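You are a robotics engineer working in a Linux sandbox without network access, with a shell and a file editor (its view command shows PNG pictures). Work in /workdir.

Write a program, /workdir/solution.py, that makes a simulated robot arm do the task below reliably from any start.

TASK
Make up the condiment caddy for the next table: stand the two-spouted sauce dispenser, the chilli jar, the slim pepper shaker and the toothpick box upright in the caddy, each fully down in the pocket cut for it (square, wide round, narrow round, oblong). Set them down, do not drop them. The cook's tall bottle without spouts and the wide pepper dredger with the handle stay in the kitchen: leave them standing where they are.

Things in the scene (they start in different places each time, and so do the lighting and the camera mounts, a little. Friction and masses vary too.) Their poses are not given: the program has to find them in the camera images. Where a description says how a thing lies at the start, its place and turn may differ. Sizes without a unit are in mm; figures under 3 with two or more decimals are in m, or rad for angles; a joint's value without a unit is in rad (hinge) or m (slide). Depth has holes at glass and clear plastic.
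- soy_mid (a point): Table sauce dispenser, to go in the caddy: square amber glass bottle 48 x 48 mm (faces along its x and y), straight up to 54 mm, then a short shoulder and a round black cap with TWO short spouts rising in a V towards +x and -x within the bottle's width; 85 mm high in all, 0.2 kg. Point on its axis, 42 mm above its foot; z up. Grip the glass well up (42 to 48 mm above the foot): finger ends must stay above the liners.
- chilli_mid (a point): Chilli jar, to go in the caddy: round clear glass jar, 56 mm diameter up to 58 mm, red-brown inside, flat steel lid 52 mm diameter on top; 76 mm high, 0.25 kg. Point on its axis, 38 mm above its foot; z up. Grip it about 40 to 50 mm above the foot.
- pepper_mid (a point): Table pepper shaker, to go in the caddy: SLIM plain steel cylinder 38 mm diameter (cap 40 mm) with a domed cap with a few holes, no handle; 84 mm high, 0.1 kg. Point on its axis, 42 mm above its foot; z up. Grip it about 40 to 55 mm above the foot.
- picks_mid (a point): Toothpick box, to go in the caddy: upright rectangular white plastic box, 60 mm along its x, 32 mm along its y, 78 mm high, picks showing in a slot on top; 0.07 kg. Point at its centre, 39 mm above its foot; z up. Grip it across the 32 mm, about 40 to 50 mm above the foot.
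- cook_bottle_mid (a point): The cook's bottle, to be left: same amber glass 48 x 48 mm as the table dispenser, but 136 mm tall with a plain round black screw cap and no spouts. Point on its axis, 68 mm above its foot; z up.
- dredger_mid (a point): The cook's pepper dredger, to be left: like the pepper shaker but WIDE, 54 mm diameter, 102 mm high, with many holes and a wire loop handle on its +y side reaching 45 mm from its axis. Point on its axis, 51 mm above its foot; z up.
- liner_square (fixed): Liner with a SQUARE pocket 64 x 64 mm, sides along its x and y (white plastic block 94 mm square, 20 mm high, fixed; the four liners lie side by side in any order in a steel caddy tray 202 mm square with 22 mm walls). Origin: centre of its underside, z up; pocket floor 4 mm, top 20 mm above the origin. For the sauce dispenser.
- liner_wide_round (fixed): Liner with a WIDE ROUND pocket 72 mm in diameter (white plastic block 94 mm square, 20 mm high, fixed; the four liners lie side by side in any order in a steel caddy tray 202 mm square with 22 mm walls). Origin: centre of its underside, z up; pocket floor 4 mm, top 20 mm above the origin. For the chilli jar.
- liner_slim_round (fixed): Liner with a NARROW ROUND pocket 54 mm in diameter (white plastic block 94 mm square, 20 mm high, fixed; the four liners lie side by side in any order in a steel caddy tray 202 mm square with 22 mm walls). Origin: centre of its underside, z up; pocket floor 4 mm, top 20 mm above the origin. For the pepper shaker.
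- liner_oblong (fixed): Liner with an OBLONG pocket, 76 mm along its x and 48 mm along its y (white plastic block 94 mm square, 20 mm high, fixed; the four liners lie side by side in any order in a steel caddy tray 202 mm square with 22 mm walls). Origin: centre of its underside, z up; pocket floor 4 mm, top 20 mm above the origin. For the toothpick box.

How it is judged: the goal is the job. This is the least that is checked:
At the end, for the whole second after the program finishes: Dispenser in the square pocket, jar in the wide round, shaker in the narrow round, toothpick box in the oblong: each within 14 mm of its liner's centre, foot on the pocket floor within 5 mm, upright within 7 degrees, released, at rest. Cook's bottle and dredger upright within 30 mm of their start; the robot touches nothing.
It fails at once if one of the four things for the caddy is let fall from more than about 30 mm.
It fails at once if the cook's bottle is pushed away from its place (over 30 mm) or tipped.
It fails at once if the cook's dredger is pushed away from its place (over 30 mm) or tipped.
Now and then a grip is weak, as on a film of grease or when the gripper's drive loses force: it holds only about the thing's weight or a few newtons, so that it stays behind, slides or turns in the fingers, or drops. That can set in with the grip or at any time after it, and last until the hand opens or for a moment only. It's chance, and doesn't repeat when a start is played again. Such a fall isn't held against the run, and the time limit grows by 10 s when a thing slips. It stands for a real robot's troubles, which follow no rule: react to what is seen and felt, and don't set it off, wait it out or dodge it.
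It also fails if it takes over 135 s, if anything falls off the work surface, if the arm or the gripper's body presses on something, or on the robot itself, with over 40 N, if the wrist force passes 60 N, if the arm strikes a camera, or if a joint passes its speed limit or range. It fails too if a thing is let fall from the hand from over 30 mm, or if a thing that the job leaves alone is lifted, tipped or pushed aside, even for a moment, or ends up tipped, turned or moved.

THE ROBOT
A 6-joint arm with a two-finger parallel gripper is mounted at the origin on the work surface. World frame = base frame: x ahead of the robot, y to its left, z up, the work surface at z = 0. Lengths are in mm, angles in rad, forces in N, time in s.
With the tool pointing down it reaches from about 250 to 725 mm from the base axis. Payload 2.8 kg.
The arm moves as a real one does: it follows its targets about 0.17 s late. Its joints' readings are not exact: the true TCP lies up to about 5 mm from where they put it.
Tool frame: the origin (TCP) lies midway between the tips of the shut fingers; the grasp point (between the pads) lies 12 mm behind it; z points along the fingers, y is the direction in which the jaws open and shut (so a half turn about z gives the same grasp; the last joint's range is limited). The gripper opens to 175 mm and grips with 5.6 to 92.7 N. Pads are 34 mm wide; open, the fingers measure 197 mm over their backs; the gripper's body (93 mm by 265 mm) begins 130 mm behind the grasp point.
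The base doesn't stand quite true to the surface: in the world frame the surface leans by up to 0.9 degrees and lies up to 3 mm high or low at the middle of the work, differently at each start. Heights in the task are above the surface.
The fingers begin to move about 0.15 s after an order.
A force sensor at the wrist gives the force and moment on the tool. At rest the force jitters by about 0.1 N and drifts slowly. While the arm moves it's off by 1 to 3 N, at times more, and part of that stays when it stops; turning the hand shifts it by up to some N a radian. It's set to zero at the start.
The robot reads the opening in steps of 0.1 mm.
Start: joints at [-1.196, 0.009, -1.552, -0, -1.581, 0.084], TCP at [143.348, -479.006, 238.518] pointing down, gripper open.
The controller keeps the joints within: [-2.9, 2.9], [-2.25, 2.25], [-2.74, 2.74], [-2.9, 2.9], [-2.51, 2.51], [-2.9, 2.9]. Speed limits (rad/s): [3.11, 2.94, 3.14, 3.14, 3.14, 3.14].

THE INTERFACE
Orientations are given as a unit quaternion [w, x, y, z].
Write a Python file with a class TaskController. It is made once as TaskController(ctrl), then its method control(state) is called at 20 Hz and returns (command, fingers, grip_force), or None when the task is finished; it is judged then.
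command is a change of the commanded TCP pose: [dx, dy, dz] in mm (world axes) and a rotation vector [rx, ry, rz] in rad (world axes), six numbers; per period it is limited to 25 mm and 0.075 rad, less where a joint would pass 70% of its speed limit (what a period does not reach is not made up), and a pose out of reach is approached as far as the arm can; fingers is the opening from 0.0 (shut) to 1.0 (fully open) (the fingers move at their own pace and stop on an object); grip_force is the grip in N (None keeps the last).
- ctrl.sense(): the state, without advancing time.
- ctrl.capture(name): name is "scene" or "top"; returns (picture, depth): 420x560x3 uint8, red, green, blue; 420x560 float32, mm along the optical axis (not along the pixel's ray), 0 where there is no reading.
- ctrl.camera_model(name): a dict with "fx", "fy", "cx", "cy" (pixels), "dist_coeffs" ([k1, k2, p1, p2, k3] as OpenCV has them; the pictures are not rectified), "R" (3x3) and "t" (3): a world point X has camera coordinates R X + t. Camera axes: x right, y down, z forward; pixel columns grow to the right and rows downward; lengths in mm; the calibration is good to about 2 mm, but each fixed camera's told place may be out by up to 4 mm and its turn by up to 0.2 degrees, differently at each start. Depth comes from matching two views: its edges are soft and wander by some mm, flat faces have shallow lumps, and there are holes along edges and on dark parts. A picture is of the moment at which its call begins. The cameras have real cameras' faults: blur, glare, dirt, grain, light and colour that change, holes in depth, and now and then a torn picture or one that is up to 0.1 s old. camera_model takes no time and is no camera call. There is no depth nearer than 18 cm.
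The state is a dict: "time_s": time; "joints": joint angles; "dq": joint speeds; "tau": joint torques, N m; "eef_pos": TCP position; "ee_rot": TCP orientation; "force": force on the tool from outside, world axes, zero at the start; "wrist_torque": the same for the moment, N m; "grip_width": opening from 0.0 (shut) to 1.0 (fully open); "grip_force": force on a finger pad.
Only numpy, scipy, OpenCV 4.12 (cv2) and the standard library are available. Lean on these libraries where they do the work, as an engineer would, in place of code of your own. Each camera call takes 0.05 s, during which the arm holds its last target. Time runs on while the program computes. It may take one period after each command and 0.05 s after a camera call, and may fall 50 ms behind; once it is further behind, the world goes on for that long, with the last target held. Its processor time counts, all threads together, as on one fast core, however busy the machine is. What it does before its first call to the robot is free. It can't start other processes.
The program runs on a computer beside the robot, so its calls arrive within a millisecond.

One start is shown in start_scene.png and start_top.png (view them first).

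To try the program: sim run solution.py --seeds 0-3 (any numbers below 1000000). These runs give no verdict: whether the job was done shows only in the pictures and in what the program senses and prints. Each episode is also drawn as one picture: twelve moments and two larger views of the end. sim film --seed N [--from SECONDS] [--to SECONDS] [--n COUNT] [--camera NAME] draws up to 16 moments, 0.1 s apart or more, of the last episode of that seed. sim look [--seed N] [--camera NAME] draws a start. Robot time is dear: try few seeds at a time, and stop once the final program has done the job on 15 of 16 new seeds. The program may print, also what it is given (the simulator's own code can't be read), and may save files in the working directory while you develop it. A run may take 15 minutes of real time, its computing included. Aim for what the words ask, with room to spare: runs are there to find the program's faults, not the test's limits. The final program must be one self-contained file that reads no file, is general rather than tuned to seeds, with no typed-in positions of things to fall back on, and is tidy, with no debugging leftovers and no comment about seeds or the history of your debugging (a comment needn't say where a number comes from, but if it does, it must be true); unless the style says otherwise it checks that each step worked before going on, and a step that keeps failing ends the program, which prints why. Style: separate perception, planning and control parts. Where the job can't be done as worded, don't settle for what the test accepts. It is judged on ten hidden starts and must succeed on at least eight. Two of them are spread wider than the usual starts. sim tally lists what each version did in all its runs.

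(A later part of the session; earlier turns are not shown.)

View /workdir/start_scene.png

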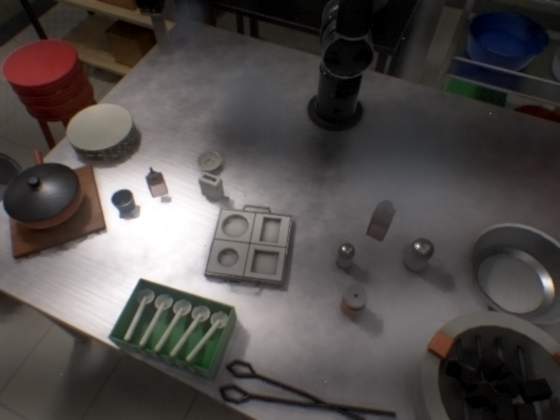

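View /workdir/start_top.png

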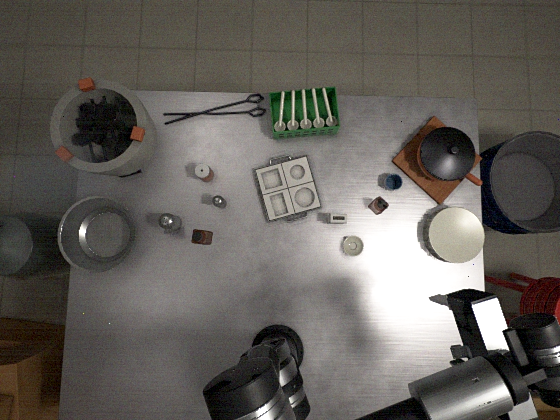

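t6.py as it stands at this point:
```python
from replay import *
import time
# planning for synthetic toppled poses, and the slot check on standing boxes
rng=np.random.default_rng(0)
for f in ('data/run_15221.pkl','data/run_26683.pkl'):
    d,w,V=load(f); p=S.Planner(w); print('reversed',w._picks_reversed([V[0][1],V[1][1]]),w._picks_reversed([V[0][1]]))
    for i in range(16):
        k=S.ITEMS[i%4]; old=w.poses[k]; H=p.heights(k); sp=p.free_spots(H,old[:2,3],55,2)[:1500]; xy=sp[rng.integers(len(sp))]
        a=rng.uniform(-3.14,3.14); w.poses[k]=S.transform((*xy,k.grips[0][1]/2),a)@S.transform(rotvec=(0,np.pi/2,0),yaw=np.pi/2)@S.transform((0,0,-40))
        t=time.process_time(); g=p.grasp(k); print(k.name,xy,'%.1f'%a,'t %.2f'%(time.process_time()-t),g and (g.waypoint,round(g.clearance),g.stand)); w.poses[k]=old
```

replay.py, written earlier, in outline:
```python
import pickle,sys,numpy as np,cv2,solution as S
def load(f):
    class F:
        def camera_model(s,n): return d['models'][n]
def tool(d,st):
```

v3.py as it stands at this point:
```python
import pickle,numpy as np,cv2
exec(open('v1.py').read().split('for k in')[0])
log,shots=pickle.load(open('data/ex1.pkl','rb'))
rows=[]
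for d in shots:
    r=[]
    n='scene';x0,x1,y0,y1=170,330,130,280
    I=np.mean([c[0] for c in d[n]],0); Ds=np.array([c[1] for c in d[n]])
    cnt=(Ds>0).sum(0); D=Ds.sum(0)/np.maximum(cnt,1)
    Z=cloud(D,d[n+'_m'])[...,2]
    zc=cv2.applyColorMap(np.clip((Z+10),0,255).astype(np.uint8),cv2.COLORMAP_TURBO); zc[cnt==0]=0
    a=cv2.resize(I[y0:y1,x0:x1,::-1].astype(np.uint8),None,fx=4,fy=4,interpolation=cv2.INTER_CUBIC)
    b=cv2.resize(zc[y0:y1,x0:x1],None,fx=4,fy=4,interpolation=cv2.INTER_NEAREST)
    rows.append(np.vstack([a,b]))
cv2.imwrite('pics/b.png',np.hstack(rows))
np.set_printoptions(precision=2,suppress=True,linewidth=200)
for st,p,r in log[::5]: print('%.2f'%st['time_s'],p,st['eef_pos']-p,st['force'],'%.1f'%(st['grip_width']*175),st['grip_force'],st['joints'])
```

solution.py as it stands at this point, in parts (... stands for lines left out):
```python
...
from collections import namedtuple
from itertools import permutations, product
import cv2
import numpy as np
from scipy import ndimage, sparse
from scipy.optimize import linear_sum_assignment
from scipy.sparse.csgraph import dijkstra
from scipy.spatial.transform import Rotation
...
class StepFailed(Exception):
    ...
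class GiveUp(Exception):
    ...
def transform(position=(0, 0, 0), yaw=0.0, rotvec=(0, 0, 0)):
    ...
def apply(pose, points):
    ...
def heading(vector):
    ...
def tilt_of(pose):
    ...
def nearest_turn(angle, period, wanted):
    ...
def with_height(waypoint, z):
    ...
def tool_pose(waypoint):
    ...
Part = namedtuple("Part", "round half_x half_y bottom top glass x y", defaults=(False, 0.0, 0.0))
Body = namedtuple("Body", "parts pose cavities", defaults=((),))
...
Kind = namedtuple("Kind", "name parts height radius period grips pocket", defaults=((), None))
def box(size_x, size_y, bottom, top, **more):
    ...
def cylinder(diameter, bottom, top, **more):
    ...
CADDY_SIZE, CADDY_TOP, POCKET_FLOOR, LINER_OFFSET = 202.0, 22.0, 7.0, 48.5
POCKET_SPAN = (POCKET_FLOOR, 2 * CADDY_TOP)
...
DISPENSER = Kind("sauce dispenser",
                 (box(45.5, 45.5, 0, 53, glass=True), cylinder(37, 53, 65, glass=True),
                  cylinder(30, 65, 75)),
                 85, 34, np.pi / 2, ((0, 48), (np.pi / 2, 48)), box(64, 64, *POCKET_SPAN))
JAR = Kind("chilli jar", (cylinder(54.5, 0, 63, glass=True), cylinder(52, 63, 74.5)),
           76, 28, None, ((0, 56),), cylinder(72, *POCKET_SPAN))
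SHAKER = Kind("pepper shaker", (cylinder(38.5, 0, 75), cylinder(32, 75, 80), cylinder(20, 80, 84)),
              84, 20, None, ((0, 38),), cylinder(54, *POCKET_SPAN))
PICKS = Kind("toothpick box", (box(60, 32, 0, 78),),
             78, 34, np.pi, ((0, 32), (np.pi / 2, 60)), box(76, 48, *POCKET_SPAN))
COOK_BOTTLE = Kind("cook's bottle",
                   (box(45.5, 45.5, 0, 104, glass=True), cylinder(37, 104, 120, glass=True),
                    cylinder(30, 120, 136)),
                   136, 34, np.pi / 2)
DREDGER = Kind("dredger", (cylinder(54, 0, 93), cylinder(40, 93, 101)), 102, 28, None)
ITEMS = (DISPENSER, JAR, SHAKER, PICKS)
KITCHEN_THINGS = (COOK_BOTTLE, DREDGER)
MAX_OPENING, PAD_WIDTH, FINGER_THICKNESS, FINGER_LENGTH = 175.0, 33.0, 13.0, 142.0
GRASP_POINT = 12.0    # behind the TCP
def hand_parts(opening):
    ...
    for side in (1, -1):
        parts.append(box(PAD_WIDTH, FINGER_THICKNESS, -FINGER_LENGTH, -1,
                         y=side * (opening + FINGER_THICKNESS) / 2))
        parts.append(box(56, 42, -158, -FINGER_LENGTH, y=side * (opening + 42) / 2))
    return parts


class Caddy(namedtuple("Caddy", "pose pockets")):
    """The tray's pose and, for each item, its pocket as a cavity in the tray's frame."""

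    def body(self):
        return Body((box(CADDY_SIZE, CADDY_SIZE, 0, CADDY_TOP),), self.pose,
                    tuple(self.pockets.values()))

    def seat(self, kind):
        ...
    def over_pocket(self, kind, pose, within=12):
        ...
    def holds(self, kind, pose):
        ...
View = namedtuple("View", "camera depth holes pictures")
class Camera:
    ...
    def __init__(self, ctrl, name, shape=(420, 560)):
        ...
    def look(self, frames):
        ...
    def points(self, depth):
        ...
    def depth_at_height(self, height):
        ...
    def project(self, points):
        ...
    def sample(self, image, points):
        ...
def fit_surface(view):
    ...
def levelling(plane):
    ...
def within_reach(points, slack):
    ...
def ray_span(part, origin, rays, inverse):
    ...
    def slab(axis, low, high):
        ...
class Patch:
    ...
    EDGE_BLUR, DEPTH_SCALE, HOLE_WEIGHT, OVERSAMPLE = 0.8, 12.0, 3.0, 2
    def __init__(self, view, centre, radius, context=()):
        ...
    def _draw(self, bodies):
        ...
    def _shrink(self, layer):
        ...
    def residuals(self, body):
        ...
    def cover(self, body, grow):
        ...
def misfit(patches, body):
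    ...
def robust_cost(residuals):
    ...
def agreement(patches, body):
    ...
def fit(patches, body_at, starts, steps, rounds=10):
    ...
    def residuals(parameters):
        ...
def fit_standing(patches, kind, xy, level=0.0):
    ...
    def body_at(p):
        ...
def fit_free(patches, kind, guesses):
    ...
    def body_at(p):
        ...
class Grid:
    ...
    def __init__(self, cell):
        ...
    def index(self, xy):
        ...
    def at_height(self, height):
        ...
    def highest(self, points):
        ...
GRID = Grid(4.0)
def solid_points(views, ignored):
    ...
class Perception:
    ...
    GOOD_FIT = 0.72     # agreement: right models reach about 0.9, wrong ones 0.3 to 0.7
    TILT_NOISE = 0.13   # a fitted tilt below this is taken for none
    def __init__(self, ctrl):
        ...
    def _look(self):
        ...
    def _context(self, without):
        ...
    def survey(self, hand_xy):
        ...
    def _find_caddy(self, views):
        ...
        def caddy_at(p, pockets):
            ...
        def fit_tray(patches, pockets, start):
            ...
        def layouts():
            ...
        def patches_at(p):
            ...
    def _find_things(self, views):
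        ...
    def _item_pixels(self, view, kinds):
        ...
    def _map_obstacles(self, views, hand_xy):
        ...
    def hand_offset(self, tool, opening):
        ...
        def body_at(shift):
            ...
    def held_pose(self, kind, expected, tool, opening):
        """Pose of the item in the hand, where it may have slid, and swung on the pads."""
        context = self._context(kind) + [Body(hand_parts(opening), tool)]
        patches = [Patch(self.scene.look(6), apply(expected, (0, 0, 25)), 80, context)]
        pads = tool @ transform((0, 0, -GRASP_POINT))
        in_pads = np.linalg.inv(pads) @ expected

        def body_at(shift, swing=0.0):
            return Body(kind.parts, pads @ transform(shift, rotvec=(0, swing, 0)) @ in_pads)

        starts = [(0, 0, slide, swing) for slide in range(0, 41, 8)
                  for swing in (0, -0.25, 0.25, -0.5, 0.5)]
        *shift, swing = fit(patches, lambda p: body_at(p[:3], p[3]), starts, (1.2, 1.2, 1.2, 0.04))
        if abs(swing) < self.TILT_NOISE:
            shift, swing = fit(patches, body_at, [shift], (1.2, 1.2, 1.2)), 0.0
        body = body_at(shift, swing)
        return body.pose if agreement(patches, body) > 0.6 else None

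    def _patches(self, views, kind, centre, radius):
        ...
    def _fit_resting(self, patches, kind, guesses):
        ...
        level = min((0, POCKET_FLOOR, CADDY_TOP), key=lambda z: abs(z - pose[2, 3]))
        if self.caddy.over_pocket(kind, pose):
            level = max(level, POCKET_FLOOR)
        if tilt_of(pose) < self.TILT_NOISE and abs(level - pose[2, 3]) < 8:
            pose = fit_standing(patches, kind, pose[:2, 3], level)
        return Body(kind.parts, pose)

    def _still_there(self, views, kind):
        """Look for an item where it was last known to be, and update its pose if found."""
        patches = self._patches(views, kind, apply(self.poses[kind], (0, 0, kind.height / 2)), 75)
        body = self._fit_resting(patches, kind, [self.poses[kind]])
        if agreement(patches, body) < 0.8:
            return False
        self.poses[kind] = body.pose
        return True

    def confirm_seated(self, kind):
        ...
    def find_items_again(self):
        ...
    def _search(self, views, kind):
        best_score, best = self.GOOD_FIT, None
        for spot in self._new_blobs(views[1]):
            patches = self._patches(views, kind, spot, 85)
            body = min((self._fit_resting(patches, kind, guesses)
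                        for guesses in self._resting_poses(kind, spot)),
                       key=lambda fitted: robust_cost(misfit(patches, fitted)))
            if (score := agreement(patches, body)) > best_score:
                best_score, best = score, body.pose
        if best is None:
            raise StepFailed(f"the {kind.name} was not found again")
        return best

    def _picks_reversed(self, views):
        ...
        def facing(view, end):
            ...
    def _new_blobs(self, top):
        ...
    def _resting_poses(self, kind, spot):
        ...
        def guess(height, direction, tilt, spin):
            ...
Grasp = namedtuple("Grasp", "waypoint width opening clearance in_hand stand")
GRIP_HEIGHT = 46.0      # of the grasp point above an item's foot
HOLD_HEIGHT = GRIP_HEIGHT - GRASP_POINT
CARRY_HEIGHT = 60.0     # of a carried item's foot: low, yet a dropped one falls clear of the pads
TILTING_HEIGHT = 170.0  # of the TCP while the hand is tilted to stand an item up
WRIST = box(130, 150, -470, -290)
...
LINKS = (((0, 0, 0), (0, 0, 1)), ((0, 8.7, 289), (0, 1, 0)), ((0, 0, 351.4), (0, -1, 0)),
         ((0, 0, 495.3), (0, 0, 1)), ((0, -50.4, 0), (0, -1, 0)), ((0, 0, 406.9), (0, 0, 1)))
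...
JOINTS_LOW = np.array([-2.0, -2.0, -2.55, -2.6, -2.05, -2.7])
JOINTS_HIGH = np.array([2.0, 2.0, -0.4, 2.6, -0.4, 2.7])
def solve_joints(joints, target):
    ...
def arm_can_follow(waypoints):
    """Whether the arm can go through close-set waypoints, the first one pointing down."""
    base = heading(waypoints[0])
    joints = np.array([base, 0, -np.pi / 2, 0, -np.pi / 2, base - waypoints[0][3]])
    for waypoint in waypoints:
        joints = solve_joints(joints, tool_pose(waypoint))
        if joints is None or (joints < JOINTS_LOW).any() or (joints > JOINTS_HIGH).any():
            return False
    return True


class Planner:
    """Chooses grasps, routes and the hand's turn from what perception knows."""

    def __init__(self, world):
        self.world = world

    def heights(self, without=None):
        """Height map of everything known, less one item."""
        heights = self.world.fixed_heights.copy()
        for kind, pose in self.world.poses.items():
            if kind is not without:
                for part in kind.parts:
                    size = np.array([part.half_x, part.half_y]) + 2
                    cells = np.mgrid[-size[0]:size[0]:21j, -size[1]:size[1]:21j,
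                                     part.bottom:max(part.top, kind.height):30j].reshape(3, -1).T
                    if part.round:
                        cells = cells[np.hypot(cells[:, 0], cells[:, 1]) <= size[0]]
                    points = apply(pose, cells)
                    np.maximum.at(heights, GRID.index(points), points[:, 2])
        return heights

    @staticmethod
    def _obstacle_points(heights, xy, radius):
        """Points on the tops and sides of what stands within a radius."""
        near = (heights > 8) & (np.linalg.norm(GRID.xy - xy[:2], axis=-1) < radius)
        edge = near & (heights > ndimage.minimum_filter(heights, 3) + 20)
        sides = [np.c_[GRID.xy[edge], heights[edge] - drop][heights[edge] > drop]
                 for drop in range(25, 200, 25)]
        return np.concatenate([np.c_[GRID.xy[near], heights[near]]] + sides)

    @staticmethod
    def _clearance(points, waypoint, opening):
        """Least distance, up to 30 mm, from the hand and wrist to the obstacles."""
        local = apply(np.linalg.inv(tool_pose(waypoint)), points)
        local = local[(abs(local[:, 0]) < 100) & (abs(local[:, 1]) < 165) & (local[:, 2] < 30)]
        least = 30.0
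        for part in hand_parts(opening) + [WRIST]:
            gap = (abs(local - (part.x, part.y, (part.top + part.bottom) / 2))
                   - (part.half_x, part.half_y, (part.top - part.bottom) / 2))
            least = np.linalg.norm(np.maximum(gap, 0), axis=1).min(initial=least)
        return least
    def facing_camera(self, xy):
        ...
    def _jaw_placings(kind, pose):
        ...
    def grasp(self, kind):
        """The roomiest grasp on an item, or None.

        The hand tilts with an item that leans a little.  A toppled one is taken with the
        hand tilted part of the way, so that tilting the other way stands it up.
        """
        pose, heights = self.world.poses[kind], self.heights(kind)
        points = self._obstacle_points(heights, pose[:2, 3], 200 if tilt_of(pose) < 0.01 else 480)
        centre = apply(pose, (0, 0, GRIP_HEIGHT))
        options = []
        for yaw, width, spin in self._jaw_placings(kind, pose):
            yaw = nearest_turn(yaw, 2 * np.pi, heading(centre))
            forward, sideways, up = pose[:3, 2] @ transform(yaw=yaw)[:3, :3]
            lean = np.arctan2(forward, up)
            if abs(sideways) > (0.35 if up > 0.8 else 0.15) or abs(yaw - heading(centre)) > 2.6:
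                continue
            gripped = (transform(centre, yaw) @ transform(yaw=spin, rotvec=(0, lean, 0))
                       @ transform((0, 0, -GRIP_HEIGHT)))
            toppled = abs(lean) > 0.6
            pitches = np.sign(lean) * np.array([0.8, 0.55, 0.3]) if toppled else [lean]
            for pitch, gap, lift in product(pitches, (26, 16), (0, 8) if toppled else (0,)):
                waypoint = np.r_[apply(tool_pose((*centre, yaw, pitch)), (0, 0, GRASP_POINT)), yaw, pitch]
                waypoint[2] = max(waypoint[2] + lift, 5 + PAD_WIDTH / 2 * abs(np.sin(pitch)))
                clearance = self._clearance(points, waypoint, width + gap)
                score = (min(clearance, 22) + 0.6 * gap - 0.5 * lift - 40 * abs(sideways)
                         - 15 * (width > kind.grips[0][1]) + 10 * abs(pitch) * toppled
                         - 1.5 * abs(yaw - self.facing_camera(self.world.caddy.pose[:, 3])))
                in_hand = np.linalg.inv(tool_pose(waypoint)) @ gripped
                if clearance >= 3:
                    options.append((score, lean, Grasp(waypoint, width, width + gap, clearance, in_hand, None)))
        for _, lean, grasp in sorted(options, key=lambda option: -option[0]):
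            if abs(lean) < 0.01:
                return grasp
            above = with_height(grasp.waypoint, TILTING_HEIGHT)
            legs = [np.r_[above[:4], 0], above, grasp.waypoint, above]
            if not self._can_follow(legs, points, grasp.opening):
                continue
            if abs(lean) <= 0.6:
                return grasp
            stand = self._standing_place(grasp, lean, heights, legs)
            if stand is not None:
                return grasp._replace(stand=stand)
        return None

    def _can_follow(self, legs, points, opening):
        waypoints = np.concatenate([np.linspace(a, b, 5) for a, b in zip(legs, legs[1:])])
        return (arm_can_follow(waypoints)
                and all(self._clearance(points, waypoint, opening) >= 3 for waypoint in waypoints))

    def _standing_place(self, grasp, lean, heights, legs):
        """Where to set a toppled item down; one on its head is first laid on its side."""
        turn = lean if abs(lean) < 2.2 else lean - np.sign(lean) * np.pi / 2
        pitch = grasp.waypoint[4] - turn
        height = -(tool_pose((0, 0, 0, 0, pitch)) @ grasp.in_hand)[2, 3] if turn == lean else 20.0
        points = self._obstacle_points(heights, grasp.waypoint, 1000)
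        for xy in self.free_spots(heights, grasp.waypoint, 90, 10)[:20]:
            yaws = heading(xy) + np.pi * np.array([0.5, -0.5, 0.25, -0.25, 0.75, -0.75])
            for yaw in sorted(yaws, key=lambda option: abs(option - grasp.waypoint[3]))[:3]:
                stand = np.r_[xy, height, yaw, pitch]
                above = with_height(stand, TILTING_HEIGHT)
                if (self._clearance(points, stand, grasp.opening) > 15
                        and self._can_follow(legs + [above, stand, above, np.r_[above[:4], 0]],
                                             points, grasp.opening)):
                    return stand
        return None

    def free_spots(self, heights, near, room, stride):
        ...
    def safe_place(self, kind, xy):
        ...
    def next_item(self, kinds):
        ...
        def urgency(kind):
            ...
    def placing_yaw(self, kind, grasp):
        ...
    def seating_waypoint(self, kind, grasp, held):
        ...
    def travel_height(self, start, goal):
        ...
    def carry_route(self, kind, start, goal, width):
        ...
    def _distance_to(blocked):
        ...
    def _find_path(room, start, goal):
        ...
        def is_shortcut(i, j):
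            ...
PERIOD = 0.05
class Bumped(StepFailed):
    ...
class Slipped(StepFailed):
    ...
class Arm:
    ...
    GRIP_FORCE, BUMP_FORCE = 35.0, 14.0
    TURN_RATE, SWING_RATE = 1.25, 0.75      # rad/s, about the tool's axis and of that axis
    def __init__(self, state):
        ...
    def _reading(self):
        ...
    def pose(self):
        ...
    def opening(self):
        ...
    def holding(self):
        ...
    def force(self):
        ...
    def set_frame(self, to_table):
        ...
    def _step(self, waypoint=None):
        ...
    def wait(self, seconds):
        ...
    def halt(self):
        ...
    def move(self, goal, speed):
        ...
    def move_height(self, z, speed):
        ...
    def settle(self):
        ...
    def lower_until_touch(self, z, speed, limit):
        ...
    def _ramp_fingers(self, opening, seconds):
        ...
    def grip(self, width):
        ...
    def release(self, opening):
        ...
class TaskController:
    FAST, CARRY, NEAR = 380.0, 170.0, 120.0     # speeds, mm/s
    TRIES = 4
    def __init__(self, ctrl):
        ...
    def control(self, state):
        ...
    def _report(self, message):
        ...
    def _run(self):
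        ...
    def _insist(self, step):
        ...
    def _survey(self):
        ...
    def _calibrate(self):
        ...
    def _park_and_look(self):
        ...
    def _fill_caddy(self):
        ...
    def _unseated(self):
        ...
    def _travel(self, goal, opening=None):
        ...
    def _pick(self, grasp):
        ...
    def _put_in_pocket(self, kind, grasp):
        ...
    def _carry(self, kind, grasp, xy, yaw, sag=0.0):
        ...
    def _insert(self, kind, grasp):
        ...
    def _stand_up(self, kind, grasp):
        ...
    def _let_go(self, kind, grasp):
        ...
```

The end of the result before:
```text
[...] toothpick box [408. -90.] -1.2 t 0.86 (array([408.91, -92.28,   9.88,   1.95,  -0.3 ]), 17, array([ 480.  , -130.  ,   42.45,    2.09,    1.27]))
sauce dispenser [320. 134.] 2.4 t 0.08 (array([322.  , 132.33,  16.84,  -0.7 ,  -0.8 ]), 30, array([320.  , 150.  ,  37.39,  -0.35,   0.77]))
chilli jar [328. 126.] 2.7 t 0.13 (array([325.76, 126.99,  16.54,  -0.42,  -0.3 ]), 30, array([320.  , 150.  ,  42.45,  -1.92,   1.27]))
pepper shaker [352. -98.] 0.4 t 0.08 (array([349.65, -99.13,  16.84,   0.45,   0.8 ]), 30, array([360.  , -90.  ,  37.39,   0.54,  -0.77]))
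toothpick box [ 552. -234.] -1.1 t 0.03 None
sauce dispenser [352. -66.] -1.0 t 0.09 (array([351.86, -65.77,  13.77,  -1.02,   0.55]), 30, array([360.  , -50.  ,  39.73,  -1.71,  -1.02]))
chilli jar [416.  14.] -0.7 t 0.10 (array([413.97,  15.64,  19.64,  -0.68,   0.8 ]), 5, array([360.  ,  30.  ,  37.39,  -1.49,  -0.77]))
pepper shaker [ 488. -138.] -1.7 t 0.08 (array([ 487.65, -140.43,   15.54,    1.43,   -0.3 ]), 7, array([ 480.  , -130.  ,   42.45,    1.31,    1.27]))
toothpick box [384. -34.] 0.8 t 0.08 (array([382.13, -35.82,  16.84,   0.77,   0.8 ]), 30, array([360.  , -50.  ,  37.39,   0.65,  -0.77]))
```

```bash
cd /workdir; python3 - <<'E'
s=open('solution.py').read()
def rep(a,b):
    global s
    assert s.count(a)==1,a
    s=s.replace(a,b)
rep("np.array([0.8, 0.55, 0.3]) if","np.array([0.8, 0.55, 0.3, 0]) if")
rep("- 15 * (width > kind.grips[0][1]) + 10 * abs(pitch) * toppled","- 15 * (width > kind.grips[0][1]) + toppled * (10 * abs(pitch) - 25 * (pitch == 0))")
rep("stand = self._standing_place(grasp, lean, heights, legs)","stand = self._standing_place(kind, grasp, lean, heights, legs)")
i=s.index("    def _standing_place"); j=s.index("                stand = np.r_[xy")
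rep(s[i:j],'''    def _standing_place(self, kind, grasp, lean, heights, legs):
        """Where to set a toppled item down.

        One on its head is first laid on its side.  One that the hand can only take from
        straight above is first laid crosswise to the arm, with room around it.
        """
        if grasp.waypoint[4] == 0:
            turn, room, bearings = 0.0, 115, (0.5, -0.5)
        else:
            turn = lean if abs(lean) < 2.2 else lean - np.sign(lean) * np.pi / 2
            room, bearings = 90, (0.5, -0.5, 0.25, -0.25, 0.75, -0.75)
        pitch = grasp.waypoint[4] - turn
        height = -lowest_point(kind, tool_pose((0, 0, 0, 0, pitch)) @ grasp.in_hand)
        points = self._obstacle_points(heights, grasp.waypoint, 1000)
        for xy in self.free_spots(heights, grasp.waypoint, room, 10)[:12]:
            yaws = heading(xy) + np.pi * np.array(bearings)
            for yaw in sorted(yaws, key=lambda option: abs(option - grasp.waypoint[3]))[:3]:
''')
rep('''class Caddy(''','''def lowest_point(kind, pose):
    """Height of the lowest point of a thing at this pose."""
    x, y, z, origin = pose[2]
    return origin + min(min(z * part.bottom, z * part.top)
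                        - (part.half_x * np.hypot(x, y) if part.round
                           else part.half_x * abs(x) + part.half_y * abs(y)) for part in kind.parts)


class Caddy(''')
open('solution.py','w').write(s)
E
OMP_NUM_THREADS=1 python3 t6.py | grep -E "None|  0\.  \]|-0\.  \]"
cat > tiptail.py <<'E'
_Dev=TaskController
class TaskController(_Dev):
    def _fill_caddy(s):
        w,p,arm=s.world,s.planner,s.arm
        n=int(abs(s.models['top']['t'][0]*1000)); k=ITEMS[PLAN.get(n,n%4)]
        rng=np.random.default_rng(n+SALT)
        g=p.grasp(k); yield from s._pick(g)
        sp=p.free_spots(p.heights(k),w.poses[k][:2,3],95,3)[:60]; xy=sp[rng.integers(len(sp))]
        yield from s._carry(k,g,xy,rng.uniform(-1.2,1.2)); yield from arm.move_height(45,100); yield from arm.settle()
        yield from arm.lower_until_touch(28,15,2.5); yield from arm.release(g.width+20)
        yaw=arm.waypoint[3]+(np.pi/2 if k is PICKS else 0)+np.pi*rng.integers(2); d=np.array([np.cos(yaw),np.sin(yaw)])
        yield from s._travel(np.r_[xy-d*55,66,nearest_turn(yaw,np.pi,0),0],0)
        arm.fingers=0
        yield from arm.move(np.r_[xy+d*35,66,arm.waypoint[3:]],350)
        s._report('pushed %s towards %.2f'%(k.name,yaw))
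        yield from s._insist(s._park_and_look); print('   axis',w.poses[k][:3,2],w.poses[k][:3,3])
        yield from super()._fill_caddy()
E
(cat solution.py devtail.py; echo "SALT=0; PLAN={13870:0,27489:1,17829:2,19233:3}"; cat tiptail.py) > dev.py; sim run dev.py --seeds 0-3
```

```text
chilli jar [344. -58.] -2.9 t 0.13 (array([338.2 , -59.54,  16.  ,   0.26,  -0.  ]), 30, array([320.  , -50.  ,  15.25,   1.42,  -0.  ]))
chilli jar [344.  54.] -3.0 t 0.11 (array([338.1 ,  52.93,  16.  ,   0.18,  -0.  ]), 30, array([320.  ,  70.  ,  15.25,  -1.36,  -0.  ]))
chilli jar [320.  22.] 3.1 t 0.11 (array([314.  ,  22.11,  16.  ,  -0.02,  -0.  ]), 30, array([320.  ,  30.  ,  15.25,  -1.48,  -0.  ]))
toothpick box [ 552. -234.] -1.1 t 0.08 (array([ 554.62, -239.4 ,    5.  ,   -1.12,    0.  ]), 9, array([360.  , -90.  ,   5.  ,  -1.82,   0.  ]))
seed 0: ran (102.07 s, 5.03 s of it while the program computed)
  peaks (forces smoothed over 0.04 s; joint_speed as a share of its limit): {'wrist_N': 28.39, 'joint_speed': 0.47}
  printed:
       hand offset [ 3.4  -1.29  4.52] agree 0.88
       touch True at 32.9 (limit z 28.0)
    [ 20.5 s] pushed sauce dispenser towards 3.51
       again [('sau', [-215.0, -94.1, -74.7], 0.31), ('chi', [-10.1, -276.6, -7.0], 0.0), ('pep', [0.8, 237.9, -7.0], 0.0), ('too', [38.8, 463.3, -7.0], 0.0)]
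       axis [0.08 0.29 0.95] [ 406.3  -167.7   -67.73]
       next toothpick box [568.59 422.12  34.     0.91   0.  ] clear 30 open 58 
       held [-4.38  2.04 34.86] swing -0.000 agree 0.92 w 32.1
       touch True at 41.6 (limit z 34.9)
       seated [3.51 1.79 0.  ] tilt 0.00 agree 0.95
    [ 41.3 s] toothpick box: in its pocket
       next sauce dispenser [ 411.12 -157.04    9.22    1.9     0.26] clear 30 open 74 
    [ 48.3 s] sauce dispenser: the jaws closed to 1 mm, not 48 mm
       again [('sau', [-215.6, -83.5, -79.3], 0.24), ('chi', [-10.0, -276.5, -7.0], 0.0), ('pep', [0.7, 237.6, -7.0], 0.0), ('too', [3.8, 1.7, 0.0], 0.0)]
       next sauce dispenser [ 409.22 -148.56    8.35    1.91    0.2 ] clear 30 open 74 
    [ 62.2 s] sauce dispenser: the jaws closed to 1 mm, not 48 mm
       again [('sau', [-213.3, -69.5, -80.3], 0.07), ('chi', [-10.1, -276.5, -7.0], 0.0), ('pep', [0.7, 237.6, -7.0], 0.0), ('too', [3.3, 1.6, 0.0], 0.0)]
       next sauce dispenser [ 409.01 -140.73    5.9     0.38    0.05] clear 30 open 74 
    [ 74.4 s] sauce dispenser: the jaws closed to 1 mm, not 48 mm
       again [('sau', [-213.2, -72.8, -80.5], 0.07), ('chi', [-10.4, -276.6, -7.0], 0.0), ('pep', [0.6, 237.7, -7.0], 0.0), ('too', [3.4, 1.8, 0.0], 0.0)]
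       next sauce dispenser [ 408.44 -143.51    5.71    0.38    0.04] clear 30 open 74 
    [ 85.1 s] sauce dispenser: the jaws closed to 1 mm, not 48 mm
       again [('sau', [-213.5, -73.5, -80.8], 0.01), ('chi', [-10.0, -276.4, -7.0], 0.0), ('pep', [0.4, 237.8, -7.0], 0.0), ('too', [3.6, 1.8, 0.0], 0.0)]
       next sauce dispenser [ 408.27 -146.96    5.23    0.38    0.01] clear 30 open 74 
    [ 95.7 s] sauce dispenser: the jaws closed to 1 mm, not 48 mm
       again [('sau', [-215.2, -71.5, -80.4], 0.02), ('chi', [-10.2, -276.5, -7.0], 0.0), ('pep', [0.4, 237.6, -7.0], 0.0), ('too', [3.7, 1.8, 0.0], 0.0)]
    [ 99.6 s] giving up: the sauce dispenser keeps failing, last because the jaws closed to 1 mm, not 48 mm
    data/run_13870.pkl
seed 1: ran (128.05 s, 4.0 s of it while the program computed)
  peaks (forces smoothed over 0.04 s; joint_speed as a share of its limit): {'wrist_N': 20.53, 'joint_speed': 0.51}
  printed:
       hand offset [ 5.54 -0.9  -2.44] agree 0.89
       touch True at 34.9 (limit z 28.0)
    [ 18.4 s] pushed chilli jar towards -0.40
       again [('sau', [28.5, 372.5, -7.0], 0.0), ('chi', [-258.7, 343.0, -80.3], 0.02), ('pep', [211.8, 29.1, -7.0], 0.0), ('too', [-58.8, -327.8, -7.0], 0.0)]
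       axis [0.02 0.   1.  ] [329.27 412.74 -73.26]
       next pepper shaker [677.69 161.5   34.     0.26   0.  ] clear 30 open 64 
       held [-1.32 -0.29 34.66] swing 0.000 agree 0.94 w 37.8
       touch True at 42.4 (limit z 34.7)
       seated [2.4  1.22 0.  ] tilt 0.00 agree 0.97
    [ 36.3 s] pepper shaker: in its pocket
       next sauce dispenser [524.11 412.61  34.     0.78   0.  ] clear 30 open 74 
       held [-2.07 -0.19 35.72] swing 0.000 agree 0.86 w 47.9
       touch True at 43.5 (limit z 35.7)
       seated [ 1.05 -0.03  0.  ] tilt 0.00 agree 0.92
    [ 50.6 s] sauce dispenser: in its pocket
       next toothpick box [ 499.52 -165.74   34.     -0.8     0.  ] clear 30 open 58 
       held [-0.46 -1.22 33.5 ] swing 0.000 agree 0.95 w 31.8
       touch True at 40.3 (limit z 33.5)
       seated [ 1.28 -0.92  0.  ] tilt 0.00 agree 0.96
    [ 63.8 s] toothpick box: in its pocket
       next chilli jar [330.03 412.88   5.37   0.19   0.02] clear 30 open 82 
    [ 69.9 s] chilli jar: the jaws closed to 1 mm, not 56 mm
       again [('sau', [-0.2, -0.4, 0.0], 0.0), ('chi', [-259.3, 343.8, -80.2], 0.02), ('pep', [1.4, 1.2, 0.0], 0.0), ('too', [0.4, -1.2, 0.0], 0.0)]
       next chilli jar [328.8  412.75   5.     0.22  -0.  ] clear 30 open 82 
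    [ 82.6 s] chilli jar: the jaws closed to 1 mm, not 56 mm
       again [('sau', [-0.1, -0.4, 0.0], 0.0), ('chi', [-259.2, 341.5, -80.2], 0.03), ('pep', [1.3, 1.3, 0.0], 0.0), ('too', [0.2, -0.8, 0.0], 0.0)]
       next chilli jar [328.   410.57   5.44   0.4   -0.03] clear 30 open 82 
    [ 95.1 s] chilli jar: the jaws closed to 1 mm, not 56 mm
       again [('sau', [-0.0, -0.4, 0.0], 0.0), ('chi', [-261.1, 340.8, -80.4], 0.03), ('pep', [1.5, 1.2, 0.0], 0.0), ('too', [0.4, -1.1, 0.0], 0.0)]
       next chilli jar [326.32 409.52   5.43   0.41  -0.03] clear 30 open 82 
    [108.1 s] chilli jar: the jaws closed to 1 mm, not 56 mm
       again [('sau', [-0.2, -0.4, 0.0], 0.0), ('chi', [-263.6, 343.4, -80.4], 0.04), ('pep', [1.4, 1.2, 0.0], 0.0), ('too', [0.3, -1.0, 0.0], 0.0)]
       next chilli jar [323.68 411.89   5.7    1.1   -0.04] clear 30 open 82 
    [121.0 s] chilli jar: the jaws closed to 1 mm, not 56 mm
       again [('sau', [-0.1, -0.4, 0.0], 0.0), ('chi', [-262.4, 344.2, -80.3], 0.03), ('pep', [1.4, 1.3, 0.0], 0.0), ('too', [0.6, -1.1, 0.0], 0.0)]
    [125.7 s] giving up: the chilli jar keeps failing, last because the jaws closed to 1 mm, not 56 mm
    data/run_27489.pkl
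seed 2: ran (128.92 s, 5.22 s of it while the program computed)
  peaks (forces smoothed over 0.04 s; joint_speed as a share of its limit): {'wrist_N': 10.34, 'joint_speed': 0.39}
  printed:
       hand offset [-0.3   1.96  5.28] agree 0.85
       touch True at 32.6 (limit z 28.0)
    [ 21.8 s] pushed pepper shaker towards 3.47
       again [('sau', [91.6, 459.5, -7.0], 0.0), ('chi', [-110.0, 389.0, -7.0], 0.0), ('pep', [-69.3, -277.6, -86.4], 0.29), ('too', [209.7, -31.8, -7.0], 0.0)]
       axis [-0.05  0.28  0.96] [ 518.14 -366.09  -79.39]
       next toothpick box [ 676.7  -185.86   34.      0.92    0.  ] clear 18 open 58 
       held [-2.92  1.6  35.31] swing 0.000 agree 0.91 w 31.8
       touch True at 40.9 (limit z 35.3)
       seated [4.6  2.17 0.  ] tilt 0.00 agree 0.96
    [ 39.7 s] toothpick box: in its pocket
       next chilli jar [450.   207.44  34.     0.79   0.  ] clear 24 open 82 
       held [-4.37  0.03 36.88] swing -0.000 agree 0.88 w 55.2
       touch True at 40.7 (limit z 36.9)
       seated [2.88 2.23 0.  ] tilt 0.00 agree 0.98
    [ 53.6 s] chilli jar: in its pocket
       next sauce dispenser [586.06 398.46  34.     0.71   0.  ] clear 30 open 74 
       held [-4.26 -1.34 38.63] swing 0.000 agree 0.90 w 48.0
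       touch True at 41.7 (limit z 38.6)
       seated [2.5  3.52 0.  ] tilt 0.00 agree 0.96
    [ 70.2 s] sauce dispenser: in its pocket
       next pepper shaker [ 514.8  -353.51    6.28    0.45    0.08] clear 26 open 64 
    [ 76.4 s] pepper shaker: the jaws closed to 0 mm, not 38 mm
       again [('sau', [2.8, 3.8, 0.0], 0.0), ('chi', [2.4, 2.0, 0.0], 0.0), ('pep', [-69.3, -276.3, -86.5], 0.25), ('too', [3.5, 1.5, 0.0], 0.0)]
       next pepper shaker [ 516.84 -354.25    7.08    0.53    0.13] clear 24 open 64 
    [ 87.4 s] pepper shaker: the jaws closed to 0 mm, not 38 mm
       again [('sau', [2.7, 3.9, 0.0], 0.0), ('chi', [2.4, 2.1, 0.0], 0.0), ('pep', [-69.7, -276.0, -86.8], 0.25), ('too', [3.8, 1.5, 0.0], 0.0)]
       next pepper shaker [ 516.54 -353.91    7.07    0.52    0.13] clear 25 open 64 
    [ 98.4 s] pepper shaker: the jaws closed to 0 mm, not 38 mm
       again [('sau', [2.8, 3.8, 0.0], 0.0), ('chi', [2.5, 2.2, 0.0], 0.0), ('pep', [-68.2, -275.8, -86.8], 0.25), ('too', [3.6, 1.6, 0.0], 0.0)]
       next pepper shaker [ 520.95 -355.23    8.57    0.72    0.22] clear 20 open 64 
    [110.9 s] pepper shaker: the jaws closed to 0 mm, not 38 mm
       again [('sau', [2.8, 3.8, 0.0], 0.0), ('chi', [2.6, 2.2, 0.0], 0.0), ('pep', [-66.7, -273.7, -86.9], 0.21), ('too', [3.4, 1.6, 0.0], 0.0)]
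       next pepper shaker [ 520.06 -353.24    6.75    0.48    0.11] clear 29 open 64 
    [123.0 s] pepper shaker: the jaws closed to 0 mm, not 38 mm
       again [('sau', [2.7, 3.8, 0.0], 0.0), ('chi', [2.5, 2.2, 0.0], 0.0), ('pep', [-67.0, -273.6, -87.7], 0.19), ('too', [3.6, 1.5, 0.0], 0.0)]
    [126.6 s] giving up: the pepper shaker keeps failing, last because the jaws closed to 0 mm, not 38 mm
    data/run_17829.pkl
seed 3: ran (106.54 s, 4.09 s of it while the program computed)
  peaks (forces smoothed over 0.04 s; joint_speed as a share of its limit): {'wrist_N': 22.4, 'joint_speed': 0.43}
  printed:
       hand offset [ 1.96 -2.36  3.42] agree 0.85
       touch True at 34.6 (limit z 28.0)
    [ 20.2 s] pushed toothpick box towards 1.71
       reversed True
       again [('sau', [-5.3, -130.9, -7.0], 0.0), ('chi', [118.4, -272.2, -7.0], 0.0), ('pep', [-71.6, 387.1, -7.0], 0.0), ('too', [-29.0, 251.7, 7.6], 1.55)]
       axis [-0.16  0.99  0.02] [414.26 285.65  14.64]
       next chilli jar [ 567.11 -335.14   34.      0.52    0.  ] clear 30 open 82 
       held [-0.62 -0.22 35.87] swing 0.000 agree 0.89 w 55.4
       touch True at 42.8 (limit z 35.9)
       seated [2.25 0.54 0.  ] tilt 0.00 agree 0.99
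    [ 38.7 s] chilli jar: in its pocket
       next toothpick box [407.44 327.55   9.88   1.73   0.3 ] clear 29 open 86 [400.   310.    42.36   2.23  -1.25]
       touch True at 47.5 (limit z 34.4)
    [ 52.9 s] toothpick box: it had toppled
       reversed False
       again [('sau', [-5.2, -130.8, -7.0], 0.0), ('chi', [1.9, 0.6, 0.0], 0.0), ('pep', [-71.8, 387.1, -7.0], 0.0), ('too', [-40.3, 271.2, -7.0], 0.0)]
       next toothpick box [402.94 305.15  34.     0.65   0.  ] clear 30 open 58 
       held [-3.3  -0.76 33.61] swing 0.000 agree 0.90 w 31.8
       touch True at 41.3 (limit z 33.6)
       seated [2.25 0.62 0.  ] tilt 0.00 agree 0.93
    [ 74.1 s] toothpick box: in its pocket
       next sauce dispenser [ 540.38 -188.27   34.      0.58    0.  ] clear 30 open 74 
       held [ 0.02 -0.22 35.63] swing 0.000 agree 0.91 w 47.9
       touch True at 42.0 (limit z 35.6)
       seated [ 2.55 -0.29  0.  ] tilt 0.00 agree 0.97
    [ 86.2 s] sauce dispenser: in its pocket
       next pepper shaker [468.36 426.46  34.     0.26   0.  ] clear 23 open 64 
       held [ 1.33 -0.33 32.3 ] swing -0.000 agree 0.95 w 37.8
       touch True at 39.6 (limit z 32.3)
       seated [-0.83  0.86  0.  ] tilt 0.00 agree 0.96
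    [101.3 s] pepper shaker: in its pocket
       reversed False
       again [('sau', [1.7, -0.5, 0.0], 0.0), ('chi', [2.1, 0.7, 0.0], 0.0), ('pep', [-1.3, -0.2, 0.0], 0.0), ('too', [2.2, -0.1, 0.0], 0.0)]
    [104.2 s] done: all four items are seen seated in their pockets
    data/run_19233.pkl
seed 0 drawn, picture: /workdir/pics/film_21_0.png
seed 1 drawn, picture: /workdir/pics/film_21_1.png
seed 2 drawn, picture: /workdir/pics/film_21_2.png
seed 3 drawn, picture: /workdir/pics/film_21_3.png
4 run
```

```bash
cd /workdir; python3 - <<'E'
s=open('solution.py').read()
def rep(a,b):
    global s
    assert s.count(a)==1,a
    s=s.replace(a,b)
rep('''        if agreement(patches, body) < 0.8:
            return False
''','''        if self._resting_score(patches, kind, body) < 0.8:
            return False
''')
rep("if (score := agreement(patches, body)) > best_score:","if (score := self._resting_score(patches, kind, body)) > best_score:")
rep('''    def _still_there(''','''    @staticmethod
    def _resting_score(patches, kind, body):
        """The agreement, or 0 for a fit that has sunk into the table or floats."""
        return agreement(patches, body) if -8 < lowest_point(kind, body.pose) < CADDY_TOP + 8 else 0.0

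    def _still_there(''')
rep("        return body.pose if agreement(patches, body) > 0.6 else None","        between_pads = abs(shift[0]) < 25 and abs(shift[1]) < 10 and -15 < shift[2] < 55\n        return body.pose if between_pads and agreement(patches, body) > 0.6 else None")
open('solution.py','w').write(s)
E
cat > t7.py <<'E'
from replay import *
import time
out=[]
for f in sys.argv[1:]:
    d,w,V=load(f)
    i=[i for i in range(2,len(V)) if V[i][1].camera is w.top][0]
    vs=[V[i-1][1],V[i][1]]; w._look=lambda:vs
    rs=S.Perception._resting_score; fr=S.Perception._fit_resting
    def g(self,p,k,gs):
        b=fr(self,p,k,gs)
        if len(gs)>1 or S.agreement(p,b)<.85: print('    ',k.name,b.pose[:3,3],b.pose[:3,2],'cost %.0f agree %.2f'%(S.robust_cost(S.misfit(p,b)),S.agreement(p,b)))
        return b
    S.Perception._fit_resting=g
    t=time.process_time()
    try: w.find_items_again()
    except Exception as e: print(e)
    S.Perception._fit_resting=fr
    print(f,time.process_time()-t)
    for k,T in w.poses.items():
        if S.tilt_of(T)>.1:
            g=S.Planner(w).grasp(k); print(k.name,T[:3,3],T[:3,:3].T,'low %.1f'%S.lowest_point(k,T),g.waypoint,g.width,g.stand); r=[]
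            for v in vs:
                u,vv,_=v.camera.project(np.array([T[:3,3],S.apply(T,(0,0,k.height))])); u0,v0=int(u.mean())-30,int(vv.mean())-30
                im=cv2.resize(cv2.convertScaleAbs(v.pictures[-1][v0:v0+60,u0:u0+60,::-1],alpha=1.3),None,fx=7,fy=7,interpolation=cv2.INTER_CUBIC)
                p=[(int((a-u0+.5)*7),int((b-v0+.5)*7)) for a,b in zip(u,vv)]; cv2.arrowedLine(im,p[0],p[1],(0,255,0)); r.append(im)
            out.append(np.vstack(r))
cv2.imwrite('pics/b.png',np.hstack(out))
E
OMP_NUM_THREADS=1 python3 t7.py data/run_{13870,27489,17829,19233}.pkl
```

View /workdir/pics/b.png

```text
     sauce dispenser [ 295.06 -231.88    0.  ] [0. 0. 1.] cost 324 agree 0.93
     sauce dispenser [ 295.07 -231.88    0.  ] [0. 0. 1.] cost 325 agree 0.93
     sauce dispenser [ 267.9  -249.46   23.64] [ 0.84  0.49 -0.22] cost 1160 agree 0.69
     sauce dispenser [ 295.05 -231.88    0.  ] [0. 0. 1.] cost 324 agree 0.93
     sauce dispenser [ 308.4  -225.09   -4.91] [-0.58 -0.32  0.75] cost 1059 agree 0.67
data/run_13870.pkl 0.9035908500000001
     chilli jar [331.54 299.16   0.  ] [0. 0. 1.] cost 833 agree 0.98
     chilli jar [331.53 299.17   0.  ] [0. 0. 1.] cost 833 agree 0.98
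     chilli jar [363.61 293.31  18.02] [-0.75  0.13  0.65] cost 2502 agree 0.49
     chilli jar [331.54 299.16   0.  ] [0. 0. 1.] cost 833 agree 0.98
     chilli jar [367.56 296.87  22.42] [-0.84  0.05  0.54] cost 2581 agree 0.47
data/run_27489.pkl 0.7576430200000006
     pepper shaker [ 196.27 -320.75    0.  ] [0. 0. 1.] cost 270 agree 0.93
     pepper shaker [ 196.26 -320.71    0.  ] [0. 0. 1.] cost 272 agree 0.93
     pepper shaker [ 196.02 -321.04   75.7 ] [-0.  0. -1.] cost 279 agree 0.93
     pepper shaker [ 196.27 -320.69    0.  ] [0. 0. 1.] cost 268 agree 0.93
     pepper shaker [ 196.22 -320.68    0.  ] [0. 0. 1.] cost 269 agree 0.93
data/run_17829.pkl 1.024140288
     toothpick box [444.61 334.55 -21.66] [-0.61 -0.45  0.65] cost 1249 agree 0.78
     toothpick box [447.02 324.05 -14.25] [-0.77 -0.02  0.64] cost 846 agree 0.88
     toothpick box [366.65 309.    -3.08] [0.86 0.31 0.4 ] cost 770 agree 0.88
     toothpick box [414.1  285.62  14.39] [-0.16  0.99  0.02] cost 156 agree 1.00
     toothpick box [401.74 362.63  15.92] [ 0.16 -0.99 -0.02] cost 154 agree 1.00
     toothpick box [401.86 362.64  16.12] [ 0.16 -0.99 -0.02] cost 156 agree 1.00
data/run_19233.pkl 0.6890870529999997
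toothpick box [414.26 285.65  14.64] [[ 0.99  0.16  0.01]
 [ 0.01  0.02 -1.  ]
 [-0.16  0.99  0.02]] low -1.8 [407.44 327.55   9.88   1.73   0.3 ] 60 [400.   310.    42.36   1.44  -1.25]
```

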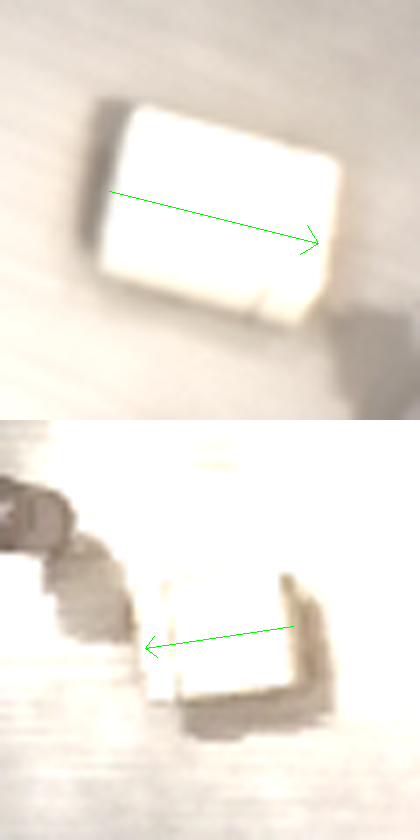

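```bash
cd /workdir; python3 - <<'E'
s=open('solution.py').read()
a='''            body = min((self._fit_resting(patches, kind, guesses)
                        for guesses in self._resting_poses(kind, spot)),
                       key=lambda fitted: robust_cost(misfit(patches, fitted)))
'''
b='''            fits = [self._fit_resting(patches, kind, guesses) for guesses in self._resting_poses(kind, spot)]
            # Of fits that are about as good, the more upright is the likelier.
            body = min(fits, key=lambda f: robust_cost(misfit(patches, f)) * (1 + 0.05 * tilt_of(f.pose)))
'''
assert a in s
open('solution.py','w').write(s.replace(a,b))
s=open('tiptail.py').read()
i=s.index("        yield from s._carry"); j=s.index("        yield from s._insist")
s=s[:i]+'''        yield from s._carry(k,g,xy,arm.waypoint[3]); yield from arm.move_height(170,100)
        yaw=heading(xy)+rng.choice([-1,1])*rng.uniform(1.1,1.9); pitch=1.0*(-1 if abs(yaw-heading(xy))<1.57 else 1)
        yield from arm.move(np.r_[xy,170,yaw,pitch],170); yield from arm.settle(); yield from arm.move_height(55,150); yield from arm.settle()
        yield from arm.lower_until_touch(15,15,2.5); yield from arm.release(g.width+30); yield from arm.wait(.5)
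        s._report('toppled %s towards %.2f'%(k.name,yaw+np.pi*(pitch<0)))
'''+s[j:].replace("yield from super()._fill_caddy()","s._unseated=lambda:[x for x in _Dev._unseated(s) if x is k]\n        yield from super()._fill_caddy()")
s=s.replace("95,3)[:60]","110,3)[:200]")
open('tiptail.py','w').write(s)
E
(cat solution.py devtail.py; echo "SALT=0; PLAN={13870:0,27489:1,17829:2,19233:3}"; cat tiptail.py) > dev.py; sim run dev.py --seeds 0-2
```

```text
seed 0: stopped at 58.41 s: the force at the wrist passed 60 N (58.41 s, 4.67 s of it while the program computed)
  peaks (forces smoothed over 0.04 s; joint_speed as a share of its limit): {'wrist_N': 60.33, 'joint_speed': 0.37}
  printed:
       hand offset [ 3.48 -1.33  4.26] agree 0.89
       touch True at 39.3 (limit z 15.0)
    [ 24.5 s] toppled sauce dispenser towards 1.66
       again [('sau', [-273.6, 69.2, 13.3], 1.54), ('chi', [-10.0, -276.5, -7.0], 0.0), ('pep', [0.5, 237.7, -7.0], 0.0), ('too', [38.8, 463.0, -7.0], 0.0)]
       axis [-0.08  1.    0.03] [347.64  -4.37  20.3 ]
       next sauce dispenser [344.54  32.87  16.84   1.66   0.8 ] clear 30 open 74 [360.    30.    37.24   1.65  -0.74]
       touch True at 42.3 (limit z 29.2)
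    [ 46.6 s] sauce dispenser: it had toppled
       again [('sau', [-261.9, 97.7, -7.0], 0.0), ('chi', [-10.2, -276.5, -7.0], 0.0), ('pep', [0.5, 237.8, -7.0], 0.0), ('too', [38.5, 463.0, -7.0], 0.0)]
       next sauce dispenser [359.38  24.1   34.     0.09   0.  ] clear 30 open 74 
seed 1: ran (70.32 s, 3.47 s of it while the program computed)
  peaks (forces smoothed over 0.04 s; joint_speed as a share of its limit): {'wrist_N': 10.52, 'joint_speed': 0.48}
  printed:
       hand offset [ 5.43 -0.91 -2.27] agree 0.89
       touch True at 42.0 (limit z 15.0)
    [ 25.5 s] toppled chilli jar towards 1.28
       again [('sau', [28.4, 372.6, -7.0], 0.0), ('chi', [-312.7, -244.4, 17.0], 1.53), ('pep', [211.8, 29.4, -7.0], 0.0), ('too', [-58.9, -327.7, -7.0], 0.0)]
       axis [0.27 0.96 0.04] [ 275.25 -174.65   23.95]
       next chilli jar [ 285.35 -138.68   17.25    1.3     0.8 ] clear 30 open 82 [ 280.   -170.     37.1     1.03   -0.73]
       touch True at 40.3 (limit z 29.1)
    [ 45.8 s] chilli jar: it had toppled
       again [('sau', [28.5, 372.5, -7.0], 0.0), ('chi', [-316.9, -251.6, -7.0], 0.0), ('pep', [211.9, 29.1, -7.0], 0.0), ('too', [-58.8, -328.2, -7.0], 0.0)]
       next chilli jar [ 271.05 -181.88   34.      0.26    0.  ] clear 30 open 82 
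       held [ 0.71 -0.6  34.12] swing -0.000 agree 0.87 w 55.1
       touch True at 39.5 (limit z 34.1)
       seated [1.62 0.75 0.  ] tilt 0.00 agree 0.98
    [ 65.1 s] chilli jar: in its pocket
       again [('sau', [28.5, 372.5, -7.0], 0.0), ('chi', [1.2, 0.7, 0.0], 0.0), ('pep', [212.0, 29.3, -7.0], 0.0), ('too', [-58.6, -327.6, -7.0], 0.0)]
    [ 68.1 s] done: all four items are seen seated in their pockets
    data/run_27489.pkl
seed 2: ran (68.6 s, 4.1 s of it while the program computed)
  peaks (forces smoothed over 0.04 s; joint_speed as a share of its limit): {'wrist_N': 14.89, 'joint_speed': 0.32}
  printed:
       hand offset [-0.31  1.98  5.3 ] agree 0.85
       touch True at 34.2 (limit z 15.0)
    [ 23.3 s] toppled pepper shaker towards 0.83
       again [('sau', [91.6, 459.5, -7.0], 0.0), ('chi', [-109.7, 388.8, -7.0], 0.0), ('pep', [-366.3, -170.6, 13.1], 1.59), ('too', [209.6, -31.8, -7.0], 0.0)]
       axis [ 0.67  0.74 -0.02] [ 221.17 -259.11   20.08]
       next pepper shaker [ 246.37 -231.5    16.84    0.83    0.8 ] clear 30 open 64 [ 240.   -250.     37.44    0.76   -0.79]
       touch True at 40.9 (limit z 29.4)
    [ 44.2 s] pepper shaker: it had toppled
       again [('sau', [91.6, 459.5, -7.0], 0.0), ('chi', [-109.9, 388.9, -7.0], 0.0), ('pep', [-351.9, -163.8, -7.0], 0.0), ('too', [209.7, -31.9, -7.0], 0.0)]
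       next pepper shaker [ 235.58 -252.27   34.      0.79    0.  ] clear 30 open 64 
       held [-0.79  0.25 31.46] swing -0.000 agree 0.92 w 37.8
       touch True at 39.6 (limit z 31.5)
       seated [0.07 1.03 0.  ] tilt 0.00 agree 1.00
    [ 63.5 s] pepper shaker: in its pocket
       again [('sau', [91.6, 459.5, -7.0], 0.0), ('chi', [-109.9, 389.0, -7.0], 0.0), ('pep', [0.2, 1.1, 0.0], 0.0), ('too', [209.4, -31.8, -7.0], 0.0)]
    [ 66.3 s] done: all four items are seen seated in their pockets
    data/run_17829.pkl
seed 0 drawn, picture: /workdir/pics/film_24_0.png
seed 1 drawn, picture: /workdir/pics/film_24_1.png
seed 2 drawn, picture: /workdir/pics/film_24_2.png
3 run
```

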